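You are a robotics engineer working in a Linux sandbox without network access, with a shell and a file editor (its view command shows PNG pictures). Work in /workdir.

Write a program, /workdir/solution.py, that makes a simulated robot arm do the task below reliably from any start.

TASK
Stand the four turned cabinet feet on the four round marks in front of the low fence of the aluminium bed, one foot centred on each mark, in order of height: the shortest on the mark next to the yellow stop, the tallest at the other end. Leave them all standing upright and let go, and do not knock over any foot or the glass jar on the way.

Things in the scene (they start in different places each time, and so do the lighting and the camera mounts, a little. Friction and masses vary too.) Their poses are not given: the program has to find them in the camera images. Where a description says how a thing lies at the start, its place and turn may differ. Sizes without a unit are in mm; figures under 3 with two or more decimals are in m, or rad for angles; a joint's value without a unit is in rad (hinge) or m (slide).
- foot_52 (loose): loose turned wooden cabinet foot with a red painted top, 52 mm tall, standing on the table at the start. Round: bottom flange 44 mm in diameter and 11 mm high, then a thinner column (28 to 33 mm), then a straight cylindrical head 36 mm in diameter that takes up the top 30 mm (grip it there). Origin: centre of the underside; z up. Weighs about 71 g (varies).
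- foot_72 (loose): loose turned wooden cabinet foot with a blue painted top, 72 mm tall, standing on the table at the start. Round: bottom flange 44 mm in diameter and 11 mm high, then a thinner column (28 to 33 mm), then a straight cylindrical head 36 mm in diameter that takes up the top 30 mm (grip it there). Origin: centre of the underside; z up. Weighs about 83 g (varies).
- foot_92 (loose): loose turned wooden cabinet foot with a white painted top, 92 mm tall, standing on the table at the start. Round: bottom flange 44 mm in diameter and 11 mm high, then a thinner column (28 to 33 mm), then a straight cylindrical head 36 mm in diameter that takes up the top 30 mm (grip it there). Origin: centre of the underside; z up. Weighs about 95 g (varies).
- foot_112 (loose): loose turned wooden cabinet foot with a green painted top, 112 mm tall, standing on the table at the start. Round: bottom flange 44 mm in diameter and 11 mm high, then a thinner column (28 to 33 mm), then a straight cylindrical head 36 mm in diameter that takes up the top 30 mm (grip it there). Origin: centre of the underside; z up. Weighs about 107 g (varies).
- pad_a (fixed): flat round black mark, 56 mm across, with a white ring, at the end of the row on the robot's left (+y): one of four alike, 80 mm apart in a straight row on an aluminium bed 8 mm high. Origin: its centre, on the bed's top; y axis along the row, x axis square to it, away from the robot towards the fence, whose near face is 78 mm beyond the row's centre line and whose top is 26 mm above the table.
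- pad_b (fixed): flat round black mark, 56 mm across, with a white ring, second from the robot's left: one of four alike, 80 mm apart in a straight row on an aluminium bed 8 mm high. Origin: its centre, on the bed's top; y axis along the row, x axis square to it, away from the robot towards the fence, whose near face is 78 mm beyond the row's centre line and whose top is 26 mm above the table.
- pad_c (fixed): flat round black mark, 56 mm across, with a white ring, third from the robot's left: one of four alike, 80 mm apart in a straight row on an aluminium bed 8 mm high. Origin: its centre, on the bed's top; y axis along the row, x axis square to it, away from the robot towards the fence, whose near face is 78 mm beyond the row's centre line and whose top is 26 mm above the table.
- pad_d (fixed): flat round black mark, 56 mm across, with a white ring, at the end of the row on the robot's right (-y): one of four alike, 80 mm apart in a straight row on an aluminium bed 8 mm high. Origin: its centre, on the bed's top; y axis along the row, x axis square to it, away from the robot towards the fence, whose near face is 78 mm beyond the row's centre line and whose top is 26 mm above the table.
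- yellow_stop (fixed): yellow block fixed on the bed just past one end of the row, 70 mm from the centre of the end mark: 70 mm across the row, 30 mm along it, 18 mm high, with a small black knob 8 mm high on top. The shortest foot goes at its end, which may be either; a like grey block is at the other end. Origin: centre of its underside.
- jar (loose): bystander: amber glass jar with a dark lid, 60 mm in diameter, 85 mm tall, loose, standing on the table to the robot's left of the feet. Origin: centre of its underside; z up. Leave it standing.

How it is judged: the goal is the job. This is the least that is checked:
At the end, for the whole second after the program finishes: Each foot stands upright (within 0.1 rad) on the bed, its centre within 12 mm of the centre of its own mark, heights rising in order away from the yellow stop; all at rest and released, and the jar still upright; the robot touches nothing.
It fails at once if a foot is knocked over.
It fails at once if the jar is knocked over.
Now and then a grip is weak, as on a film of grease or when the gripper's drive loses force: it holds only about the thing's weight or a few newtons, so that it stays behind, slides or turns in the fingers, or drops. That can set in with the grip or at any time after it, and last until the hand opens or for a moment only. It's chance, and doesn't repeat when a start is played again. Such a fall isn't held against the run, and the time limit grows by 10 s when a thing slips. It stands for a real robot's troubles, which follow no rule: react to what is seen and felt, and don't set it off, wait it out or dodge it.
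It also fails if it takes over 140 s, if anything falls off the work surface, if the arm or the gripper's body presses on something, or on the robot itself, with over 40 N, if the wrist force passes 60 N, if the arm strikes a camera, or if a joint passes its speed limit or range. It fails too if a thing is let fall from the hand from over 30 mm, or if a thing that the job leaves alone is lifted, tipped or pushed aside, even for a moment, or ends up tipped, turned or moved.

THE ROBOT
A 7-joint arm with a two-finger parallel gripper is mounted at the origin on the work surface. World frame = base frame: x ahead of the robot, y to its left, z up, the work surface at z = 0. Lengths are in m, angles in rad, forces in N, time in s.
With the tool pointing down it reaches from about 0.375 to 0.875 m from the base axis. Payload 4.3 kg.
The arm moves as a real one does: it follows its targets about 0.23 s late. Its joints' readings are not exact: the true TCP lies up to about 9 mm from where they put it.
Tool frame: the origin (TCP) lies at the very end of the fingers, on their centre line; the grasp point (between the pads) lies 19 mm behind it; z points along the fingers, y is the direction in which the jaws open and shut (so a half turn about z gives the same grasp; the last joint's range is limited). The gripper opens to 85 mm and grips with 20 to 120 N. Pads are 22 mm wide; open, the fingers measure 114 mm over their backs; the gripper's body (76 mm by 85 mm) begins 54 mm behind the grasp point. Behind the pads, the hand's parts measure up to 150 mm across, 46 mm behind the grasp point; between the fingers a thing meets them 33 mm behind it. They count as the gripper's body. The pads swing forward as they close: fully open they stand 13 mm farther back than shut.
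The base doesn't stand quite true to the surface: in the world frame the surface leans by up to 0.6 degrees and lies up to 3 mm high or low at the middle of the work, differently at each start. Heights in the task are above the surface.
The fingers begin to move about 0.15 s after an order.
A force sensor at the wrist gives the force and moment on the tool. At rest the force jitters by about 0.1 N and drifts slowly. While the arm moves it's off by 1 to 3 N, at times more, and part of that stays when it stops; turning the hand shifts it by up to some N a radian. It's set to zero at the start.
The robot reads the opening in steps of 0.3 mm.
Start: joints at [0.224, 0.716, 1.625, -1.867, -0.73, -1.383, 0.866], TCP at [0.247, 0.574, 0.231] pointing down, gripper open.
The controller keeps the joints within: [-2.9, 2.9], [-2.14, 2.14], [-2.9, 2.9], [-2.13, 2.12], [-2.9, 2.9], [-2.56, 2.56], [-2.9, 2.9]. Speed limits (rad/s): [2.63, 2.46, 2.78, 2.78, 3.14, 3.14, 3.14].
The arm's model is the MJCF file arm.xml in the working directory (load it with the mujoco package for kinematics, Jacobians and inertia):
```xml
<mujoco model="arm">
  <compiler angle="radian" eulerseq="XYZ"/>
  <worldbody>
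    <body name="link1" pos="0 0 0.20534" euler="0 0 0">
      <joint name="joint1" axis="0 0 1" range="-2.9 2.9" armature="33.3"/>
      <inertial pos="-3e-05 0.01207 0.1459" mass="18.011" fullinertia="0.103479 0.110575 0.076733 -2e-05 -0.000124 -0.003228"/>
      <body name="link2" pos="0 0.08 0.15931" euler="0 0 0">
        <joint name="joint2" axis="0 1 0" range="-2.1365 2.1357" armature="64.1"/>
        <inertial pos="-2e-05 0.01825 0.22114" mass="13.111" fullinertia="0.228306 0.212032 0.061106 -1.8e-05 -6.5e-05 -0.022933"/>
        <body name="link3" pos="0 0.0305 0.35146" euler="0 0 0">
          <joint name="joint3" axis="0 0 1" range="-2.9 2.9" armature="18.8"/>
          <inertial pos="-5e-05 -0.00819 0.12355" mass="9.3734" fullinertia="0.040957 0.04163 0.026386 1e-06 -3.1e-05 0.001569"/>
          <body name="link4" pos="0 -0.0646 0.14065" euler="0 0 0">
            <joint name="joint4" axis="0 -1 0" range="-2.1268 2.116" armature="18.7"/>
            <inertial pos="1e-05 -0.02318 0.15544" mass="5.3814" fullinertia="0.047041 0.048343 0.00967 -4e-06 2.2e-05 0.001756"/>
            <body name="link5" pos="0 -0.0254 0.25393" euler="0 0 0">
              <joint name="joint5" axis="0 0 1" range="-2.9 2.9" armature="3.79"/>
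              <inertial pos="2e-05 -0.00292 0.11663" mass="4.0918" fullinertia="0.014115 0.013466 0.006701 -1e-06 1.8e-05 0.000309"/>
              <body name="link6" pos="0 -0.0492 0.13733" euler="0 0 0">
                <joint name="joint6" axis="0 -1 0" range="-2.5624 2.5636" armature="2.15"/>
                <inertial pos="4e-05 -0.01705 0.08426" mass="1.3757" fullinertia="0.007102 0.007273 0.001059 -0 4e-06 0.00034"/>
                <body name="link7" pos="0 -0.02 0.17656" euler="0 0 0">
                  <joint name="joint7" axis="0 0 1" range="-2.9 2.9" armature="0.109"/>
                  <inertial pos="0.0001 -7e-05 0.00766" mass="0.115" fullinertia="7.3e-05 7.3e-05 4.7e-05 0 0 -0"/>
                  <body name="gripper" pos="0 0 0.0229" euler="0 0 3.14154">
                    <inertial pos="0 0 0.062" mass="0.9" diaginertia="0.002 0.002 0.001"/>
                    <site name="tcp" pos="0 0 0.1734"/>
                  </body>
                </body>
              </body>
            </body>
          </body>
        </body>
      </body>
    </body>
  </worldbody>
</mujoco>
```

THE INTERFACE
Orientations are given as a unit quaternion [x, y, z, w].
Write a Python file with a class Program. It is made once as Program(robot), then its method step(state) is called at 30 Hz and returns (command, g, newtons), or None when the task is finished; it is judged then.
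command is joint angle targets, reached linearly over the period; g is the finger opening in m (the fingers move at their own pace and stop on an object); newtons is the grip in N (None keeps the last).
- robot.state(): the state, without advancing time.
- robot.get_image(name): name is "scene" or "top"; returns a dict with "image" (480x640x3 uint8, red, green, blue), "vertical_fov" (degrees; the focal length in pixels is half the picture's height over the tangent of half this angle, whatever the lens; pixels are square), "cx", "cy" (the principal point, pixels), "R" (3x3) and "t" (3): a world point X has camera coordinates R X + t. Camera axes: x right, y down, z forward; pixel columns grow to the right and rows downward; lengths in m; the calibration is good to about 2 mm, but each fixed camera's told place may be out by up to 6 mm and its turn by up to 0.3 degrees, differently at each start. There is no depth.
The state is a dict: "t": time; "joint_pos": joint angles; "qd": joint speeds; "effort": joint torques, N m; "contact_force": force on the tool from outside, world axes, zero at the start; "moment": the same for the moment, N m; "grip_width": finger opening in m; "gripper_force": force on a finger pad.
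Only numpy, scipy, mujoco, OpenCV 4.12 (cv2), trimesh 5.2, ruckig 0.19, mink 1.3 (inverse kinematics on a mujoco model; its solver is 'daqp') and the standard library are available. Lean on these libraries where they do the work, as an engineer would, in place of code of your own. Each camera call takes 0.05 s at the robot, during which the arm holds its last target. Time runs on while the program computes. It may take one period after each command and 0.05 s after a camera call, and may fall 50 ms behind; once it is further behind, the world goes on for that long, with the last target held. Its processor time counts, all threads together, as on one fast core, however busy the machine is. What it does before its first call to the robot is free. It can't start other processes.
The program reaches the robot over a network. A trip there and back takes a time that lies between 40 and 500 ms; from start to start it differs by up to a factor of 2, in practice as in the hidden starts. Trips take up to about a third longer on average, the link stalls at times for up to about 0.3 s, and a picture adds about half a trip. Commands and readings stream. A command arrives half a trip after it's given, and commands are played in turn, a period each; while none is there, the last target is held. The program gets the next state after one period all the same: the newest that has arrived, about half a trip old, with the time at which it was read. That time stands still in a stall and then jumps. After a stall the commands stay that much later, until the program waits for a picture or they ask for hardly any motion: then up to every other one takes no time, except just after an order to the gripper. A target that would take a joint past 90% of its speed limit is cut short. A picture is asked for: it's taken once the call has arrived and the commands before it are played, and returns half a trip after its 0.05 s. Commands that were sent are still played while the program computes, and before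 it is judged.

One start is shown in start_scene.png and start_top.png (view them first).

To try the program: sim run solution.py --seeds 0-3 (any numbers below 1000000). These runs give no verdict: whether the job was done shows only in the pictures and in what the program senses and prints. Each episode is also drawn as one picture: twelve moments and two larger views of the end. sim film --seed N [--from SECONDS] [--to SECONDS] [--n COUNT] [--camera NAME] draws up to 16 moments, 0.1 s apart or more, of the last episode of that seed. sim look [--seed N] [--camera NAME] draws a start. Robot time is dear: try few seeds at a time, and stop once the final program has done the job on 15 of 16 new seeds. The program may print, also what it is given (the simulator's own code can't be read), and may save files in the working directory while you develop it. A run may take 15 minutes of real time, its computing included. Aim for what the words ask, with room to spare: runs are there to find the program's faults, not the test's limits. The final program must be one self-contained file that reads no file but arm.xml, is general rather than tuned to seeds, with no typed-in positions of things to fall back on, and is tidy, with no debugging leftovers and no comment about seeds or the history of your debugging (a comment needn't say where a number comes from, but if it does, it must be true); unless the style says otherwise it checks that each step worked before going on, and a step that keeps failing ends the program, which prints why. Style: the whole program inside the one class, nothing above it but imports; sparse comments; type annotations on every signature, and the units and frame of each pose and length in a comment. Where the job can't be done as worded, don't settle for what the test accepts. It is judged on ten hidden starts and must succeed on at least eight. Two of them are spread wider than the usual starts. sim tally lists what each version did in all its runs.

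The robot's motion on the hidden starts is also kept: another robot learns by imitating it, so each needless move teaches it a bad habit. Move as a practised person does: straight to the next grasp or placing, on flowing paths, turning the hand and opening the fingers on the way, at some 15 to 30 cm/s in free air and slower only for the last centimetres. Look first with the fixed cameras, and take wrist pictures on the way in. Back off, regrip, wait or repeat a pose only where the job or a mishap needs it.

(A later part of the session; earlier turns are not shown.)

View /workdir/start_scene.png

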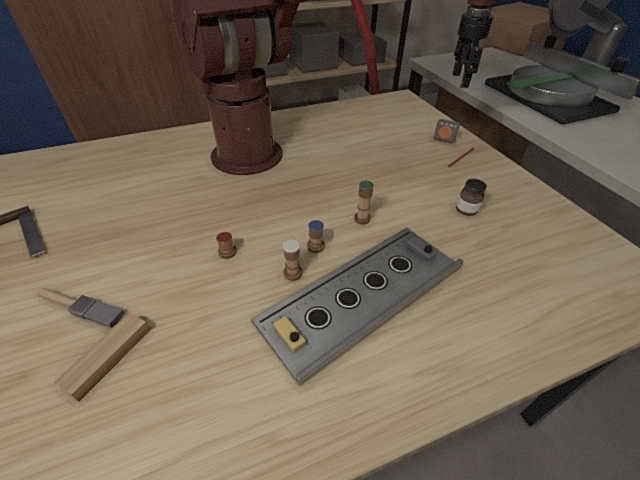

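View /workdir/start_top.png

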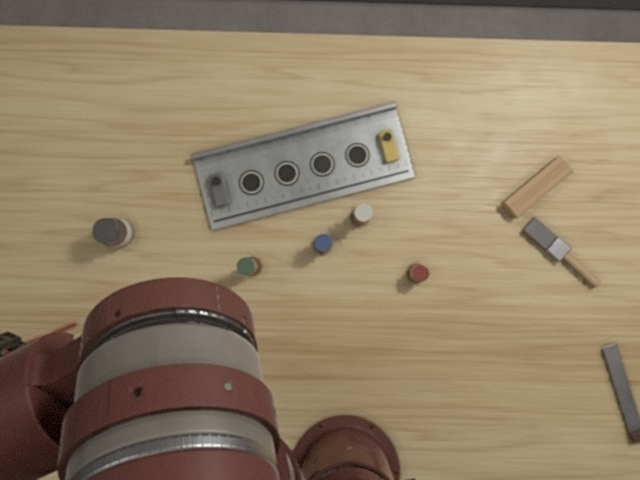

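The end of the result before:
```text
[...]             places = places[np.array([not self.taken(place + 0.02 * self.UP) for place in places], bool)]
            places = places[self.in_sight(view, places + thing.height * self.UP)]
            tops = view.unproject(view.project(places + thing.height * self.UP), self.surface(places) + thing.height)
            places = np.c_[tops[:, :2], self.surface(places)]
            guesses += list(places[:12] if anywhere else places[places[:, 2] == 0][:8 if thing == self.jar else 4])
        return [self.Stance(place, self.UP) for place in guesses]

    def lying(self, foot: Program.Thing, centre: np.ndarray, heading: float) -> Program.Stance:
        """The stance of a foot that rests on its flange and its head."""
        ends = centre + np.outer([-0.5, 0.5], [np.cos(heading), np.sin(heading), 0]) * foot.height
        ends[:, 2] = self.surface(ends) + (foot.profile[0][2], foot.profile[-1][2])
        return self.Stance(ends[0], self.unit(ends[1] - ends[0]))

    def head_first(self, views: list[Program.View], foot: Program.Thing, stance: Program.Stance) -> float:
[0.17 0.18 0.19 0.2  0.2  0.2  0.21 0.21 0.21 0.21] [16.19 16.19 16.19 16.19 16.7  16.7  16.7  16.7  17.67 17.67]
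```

```bash
cd /workdir; md5sum solution.py; sim run solution.py --seeds 1000-1007 | tee f1.txt | grep -v printed | sed 's/peaks (.*): {/{/'
```

```text
727f39a57439d4246b82226b3e327147  solution.py
seed 1000: ran (34.63 s, 0.42 s of it while the program computed)
  {'wrist_N': 13.66, 'joint_speed': 0.39}
    Done. Off centre: foot_52 3.1 mm, foot_72 1.8 mm, foot_92 0.5 mm, foot_112 1.0 mm
seed 1001: ran (36.28 s, 0.39 s of it while the program computed)
  {'wrist_N': 13.3, 'joint_speed': 0.36}
    Done. Off centre: foot_52 1.1 mm, foot_72 3.6 mm, foot_92 3.2 mm, foot_112 2.2 mm
seed 1002: ran (34.94 s, 0.39 s of it while the program computed)
  {'wrist_N': 18.4, 'joint_speed': 0.46}
    Done. Off centre: foot_52 3.2 mm, foot_72 3.3 mm, foot_92 1.8 mm, foot_112 3.7 mm
seed 1003: ran (35.44 s, 0.42 s of it while the program computed)
  {'wrist_N': 20.55, 'joint_speed': 0.46}
    Done. Off centre: foot_52 4.0 mm, foot_72 1.7 mm, foot_92 0.3 mm, foot_112 2.2 mm
seed 1004: ran (37.52 s, 0.41 s of it while the program computed)
  {'wrist_N': 25.37, 'joint_speed': 0.39}
    Done. Off centre: foot_52 1.6 mm, foot_72 1.6 mm, foot_92 2.9 mm, foot_112 2.9 mm
seed 1005: ran (38.68 s, 0.42 s of it while the program computed)
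  {'wrist_N': 17.27, 'joint_speed': 0.49}
    Done. Off centre: foot_52 1.6 mm, foot_72 1.8 mm, foot_92 4.6 mm, foot_112 2.4 mm
seed 1006: ran (35.2 s, 0.39 s of it while the program computed)
  {'wrist_N': 22.68, 'joint_speed': 0.52}
    Done. Off centre: foot_52 3.2 mm, foot_72 1.2 mm, foot_92 1.2 mm, foot_112 2.5 mm
seed 1007: ran (34.56 s, 0.4 s of it while the program computed)
  {'wrist_N': 23.77, 'joint_speed': 0.37}
    Done. Off centre: foot_52 0.7 mm, foot_72 1.9 mm, foot_92 3.7 mm, foot_112 0.8 mm
seed 1000 drawn, picture: /workdir/pics/film_45_1000.png
seed 1001 drawn, picture: /workdir/pics/film_45_1001.png
seed 1002 drawn, picture: /workdir/pics/film_45_1002.png
seed 1003 drawn, picture: /workdir/pics/film_45_1003.png
seed 1004 drawn, picture: /workdir/pics/film_45_1004.png
seed 1005 drawn, picture: /workdir/pics/film_45_1005.png
seed 1006 drawn, picture: /workdir/pics/film_45_1006.png
seed 1007 drawn, picture: /workdir/pics/film_45_1007.png
8 run
```

```bash
cd /workdir; md5sum solution.py; sim run solution.py --seeds 1008-1015 | tee f2.txt | grep -vE 'printed|drawn' | sed 's/peaks (.*): {/{/'; sim tally; python - <<'E'
import cv2,re,numpy as np
fs=re.findall(r'picture: (\S+)',open('f1.txt').read()+open('f2.txt').read())
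im=[cv2.imread(f)[675+110:675+420,690:1170] for f in fs]
cv2.imwrite('z.png',np.vstack([np.hstack(im[i:i+4]) for i in range(0,16,4)]))
E
```

View /workdir/z.png

```text
727f39a57439d4246b82226b3e327147  solution.py
seed 1008: ran (39.17 s, 0.42 s of it while the program computed)
  {'wrist_N': 27.32, 'joint_speed': 0.5}
    Done. Off centre: foot_52 2.5 mm, foot_72 2.7 mm, foot_92 0.8 mm, foot_112 5.7 mm
seed 1009: ran (33.25 s, 0.42 s of it while the program computed)
  {'wrist_N': 27.62, 'joint_speed': 0.54}
    Done. Off centre: foot_52 3.2 mm, foot_72 2.2 mm, foot_92 2.0 mm, foot_112 2.9 mm
seed 1010: ran (32.4 s, 0.4 s of it while the program computed)
  {'wrist_N': 34.55, 'joint_speed': 0.31}
    Done. Off centre: foot_52 3.8 mm, foot_72 2.7 mm, foot_92 3.5 mm, foot_112 6.0 mm
seed 1011: ran (42.53 s, 0.68 s of it while the program computed)
  {'wrist_N': 23.19, 'joint_speed': 0.51}
    foot_52: it slipped out of the fingers
    Done. Off centre: foot_52 1.3 mm, foot_72 2.9 mm, foot_92 0.4 mm, foot_112 2.8 mm
seed 1012: ran (37.1 s, 0.38 s of it while the program computed)
  {'wrist_N': 24.7, 'joint_speed': 0.51}
    Done. Off centre: foot_52 1.6 mm, foot_72 2.3 mm, foot_92 4.6 mm, foot_112 3.8 mm
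seed 1013: ran (34.85 s, 0.42 s of it while the program computed)
  {'wrist_N': 14.59, 'joint_speed': 0.53}
    Done. Off centre: foot_52 2.8 mm, foot_72 1.6 mm, foot_92 4.2 mm, foot_112 3.3 mm
seed 1014: ran (31.86 s, 0.41 s of it while the program computed)
  {'wrist_N': 25.12, 'joint_speed': 0.51}
    Done. Off centre: foot_52 4.0 mm, foot_72 1.8 mm, foot_92 2.8 mm, foot_112 3.2 mm
seed 1015: ran (33.84 s, 0.4 s of it while the program computed)
  {'wrist_N': 28.65, 'joint_speed': 0.5}
    Done. Off centre: foot_52 0.6 mm, foot_72 0.4 mm, foot_92 2.4 mm, foot_112 1.5 mm
8 run
version 1, probe.py: 16 runs, on seeds 0-15; peak wrist force 0 N, highest fall 0 mm, largest shift of a thing to be left alone 0 mm
version 2, probe2.py: 1 runs, on seeds 1; peak wrist force 1 N, highest fall 0 mm, largest shift of a thing to be left alone 0 mm
version 3, dev.py: 2 runs, on seeds 0-1; peak wrist force 60 N, highest fall 0 mm, largest shift of a thing to be left alone 0 mm
version 4, dev.py: 2 runs, on seeds 0-1; peak wrist force 43 N, highest fall 0 mm, largest shift of a thing to be left alone 0 mm
version 5, dev.py: 4 runs, on seeds 2-5; peak wrist force 45 N, highest fall 17 mm, largest shift of a thing to be left alone 0 mm
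version 6, dev.py: 4 runs, on seeds 2-5; peak wrist force 48 N, highest fall 0 mm, largest shift of a thing to be left alone 0 mm
version 7, dev.py: 4 runs, on seeds 6-9; peak wrist force 18 N, highest fall 41 mm, largest shift of a thing to be left alone 0 mm
version 8, dev.py: 4 runs, on seeds 6-9; peak wrist force 31 N, highest fall 41 mm, largest shift of a thing to be left alone 0 mm
version 9, solution.py as it stands: 16 runs, on seeds 1000-1015; peak wrist force 34 N, highest fall 15 mm, largest shift of a thing to be left alone 0 mm
```

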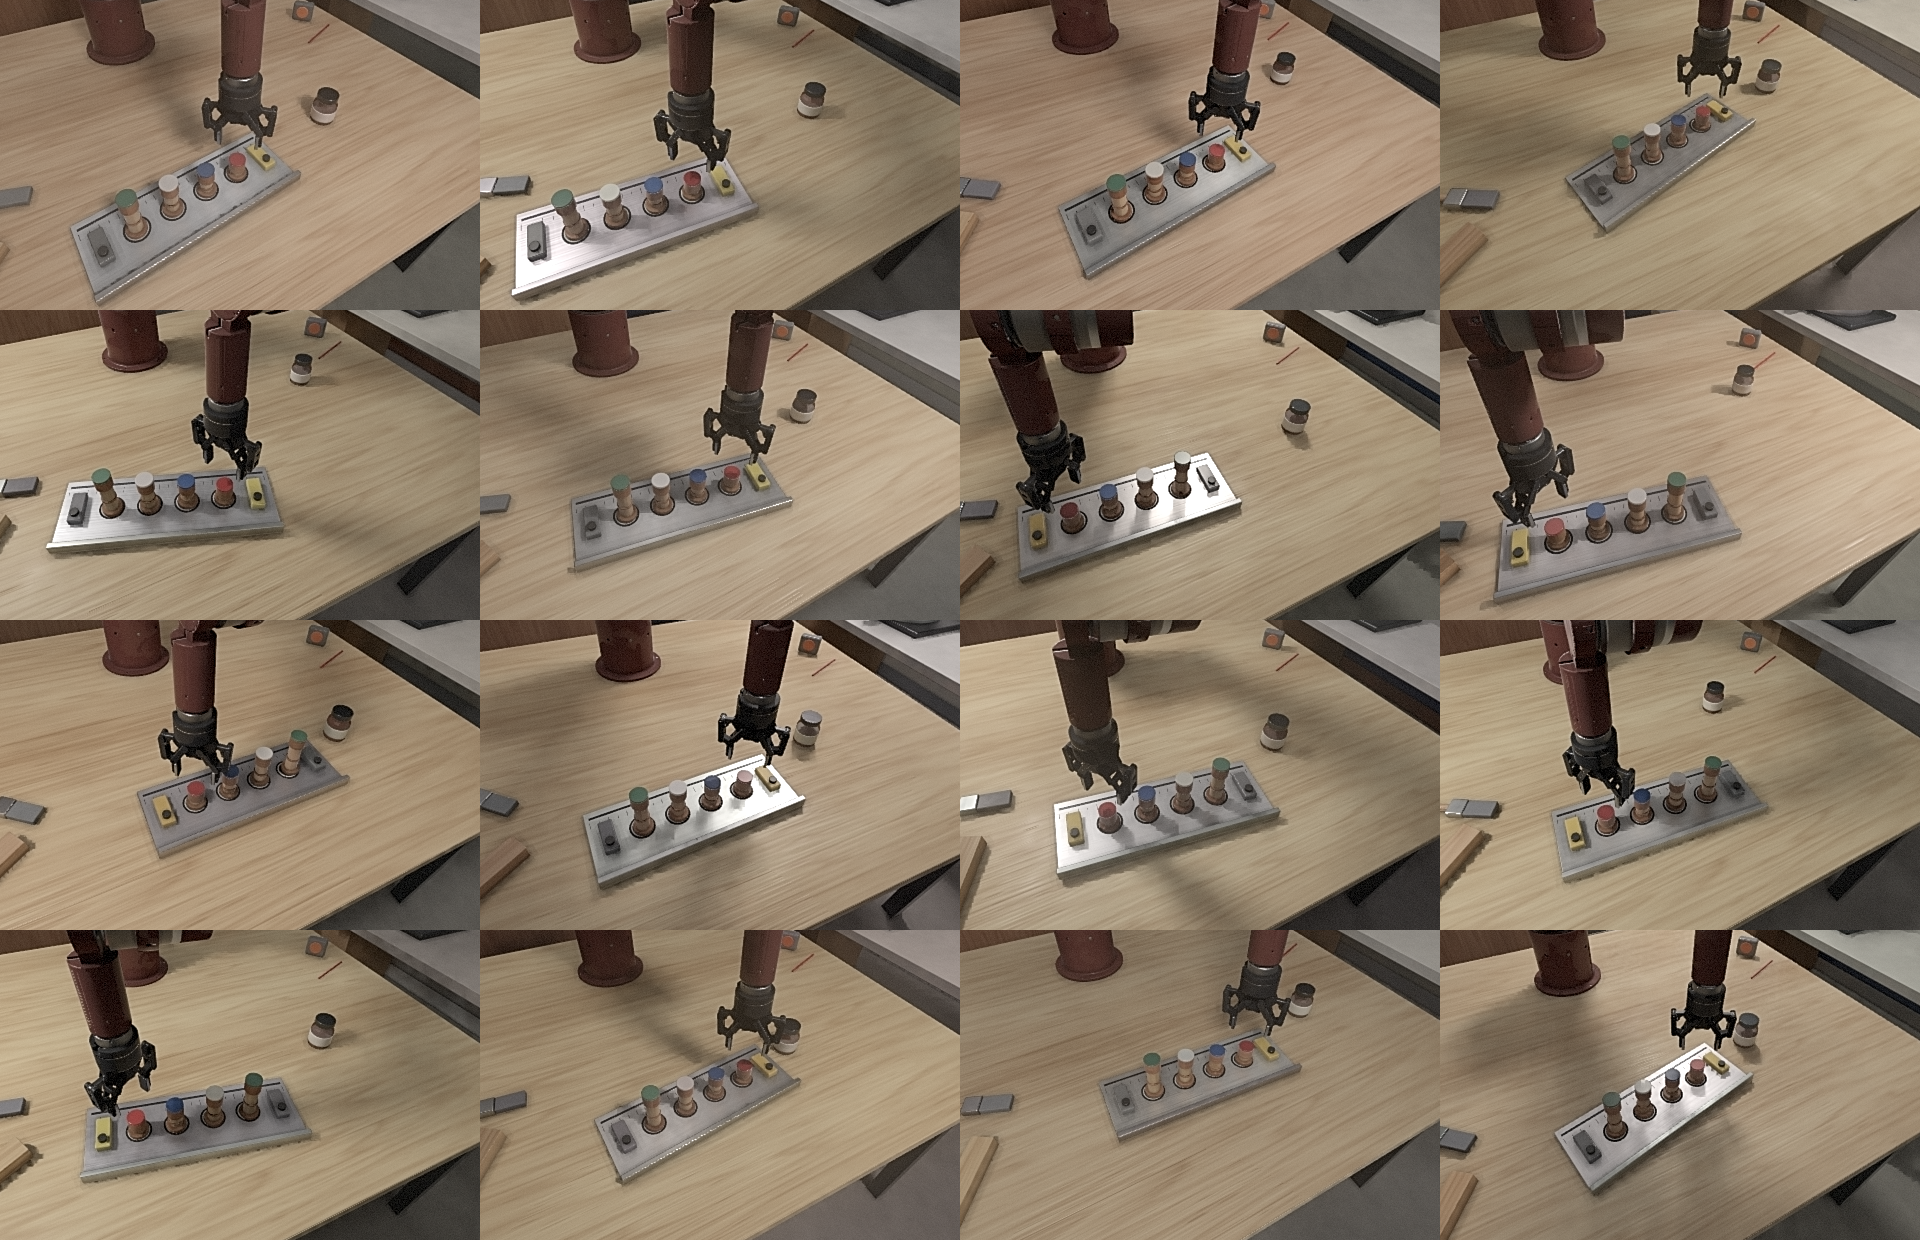

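```bash
cd /workdir; f=$(sim film --seed 1011 --from 27 --to 36 --n 16 --camera scene | awk '{print $NF}'); cp $f z.png; mkdir -p dev_files; mv t[0-9]*.py probe*.py hook.py drop.py dev.py ed.py off.py mc* per.py pl.py fin.py kin.py vis.py *.sh *.txt m_*.png z2.png data keep looks dev_files/; ls; md5sum solution.py; grep -niE 'seed|debug|open\(|pickle' solution.py
```

View /workdir/z.png

```text
arm.xml
dev_files
pics
solution.py
start_scene.png
start_top.png
z.png
727f39a57439d4246b82226b3e327147  solution.py
mv: cannot stat 'mc1.txt': No such file or directory
mv: cannot stat 'mc2.txt': No such file or directory
mv: cannot stat 'mc3.txt': No such file or directory
```

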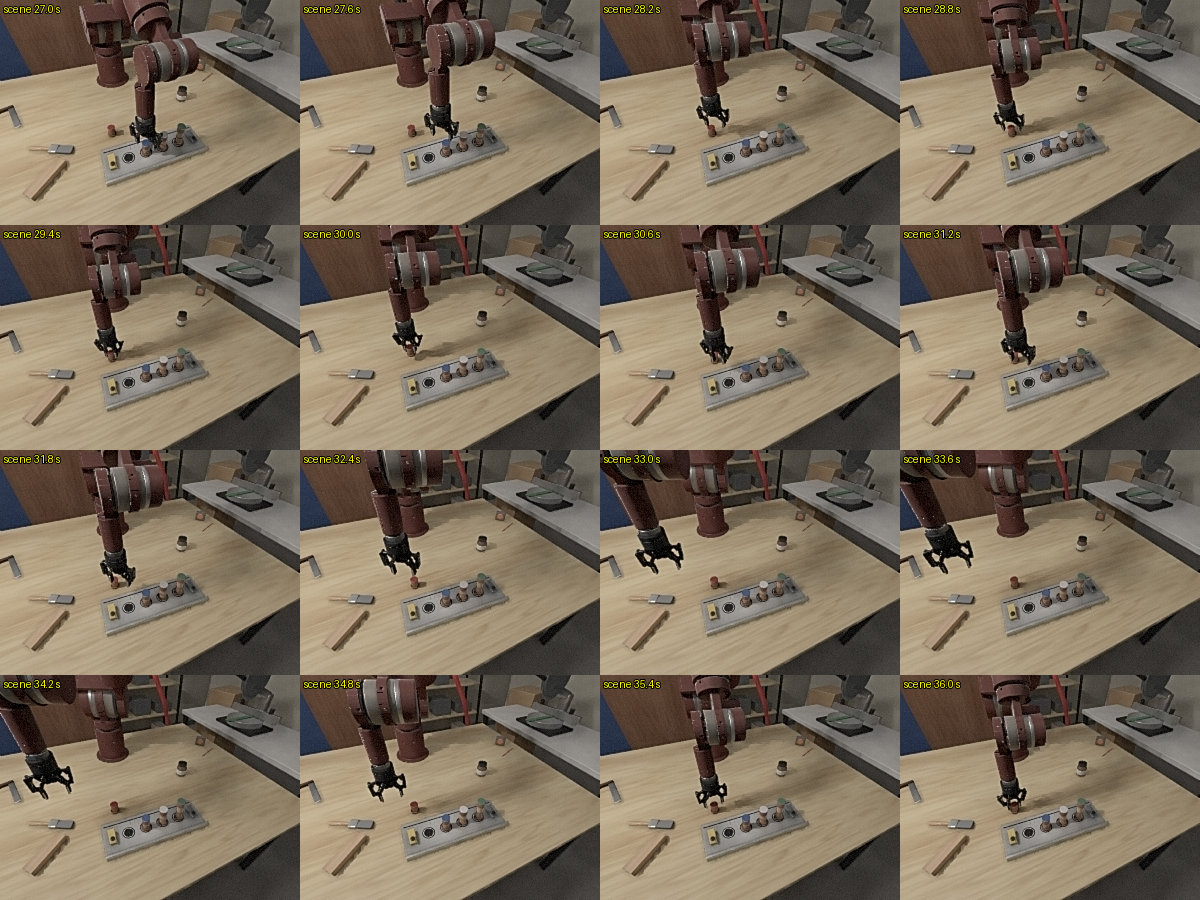

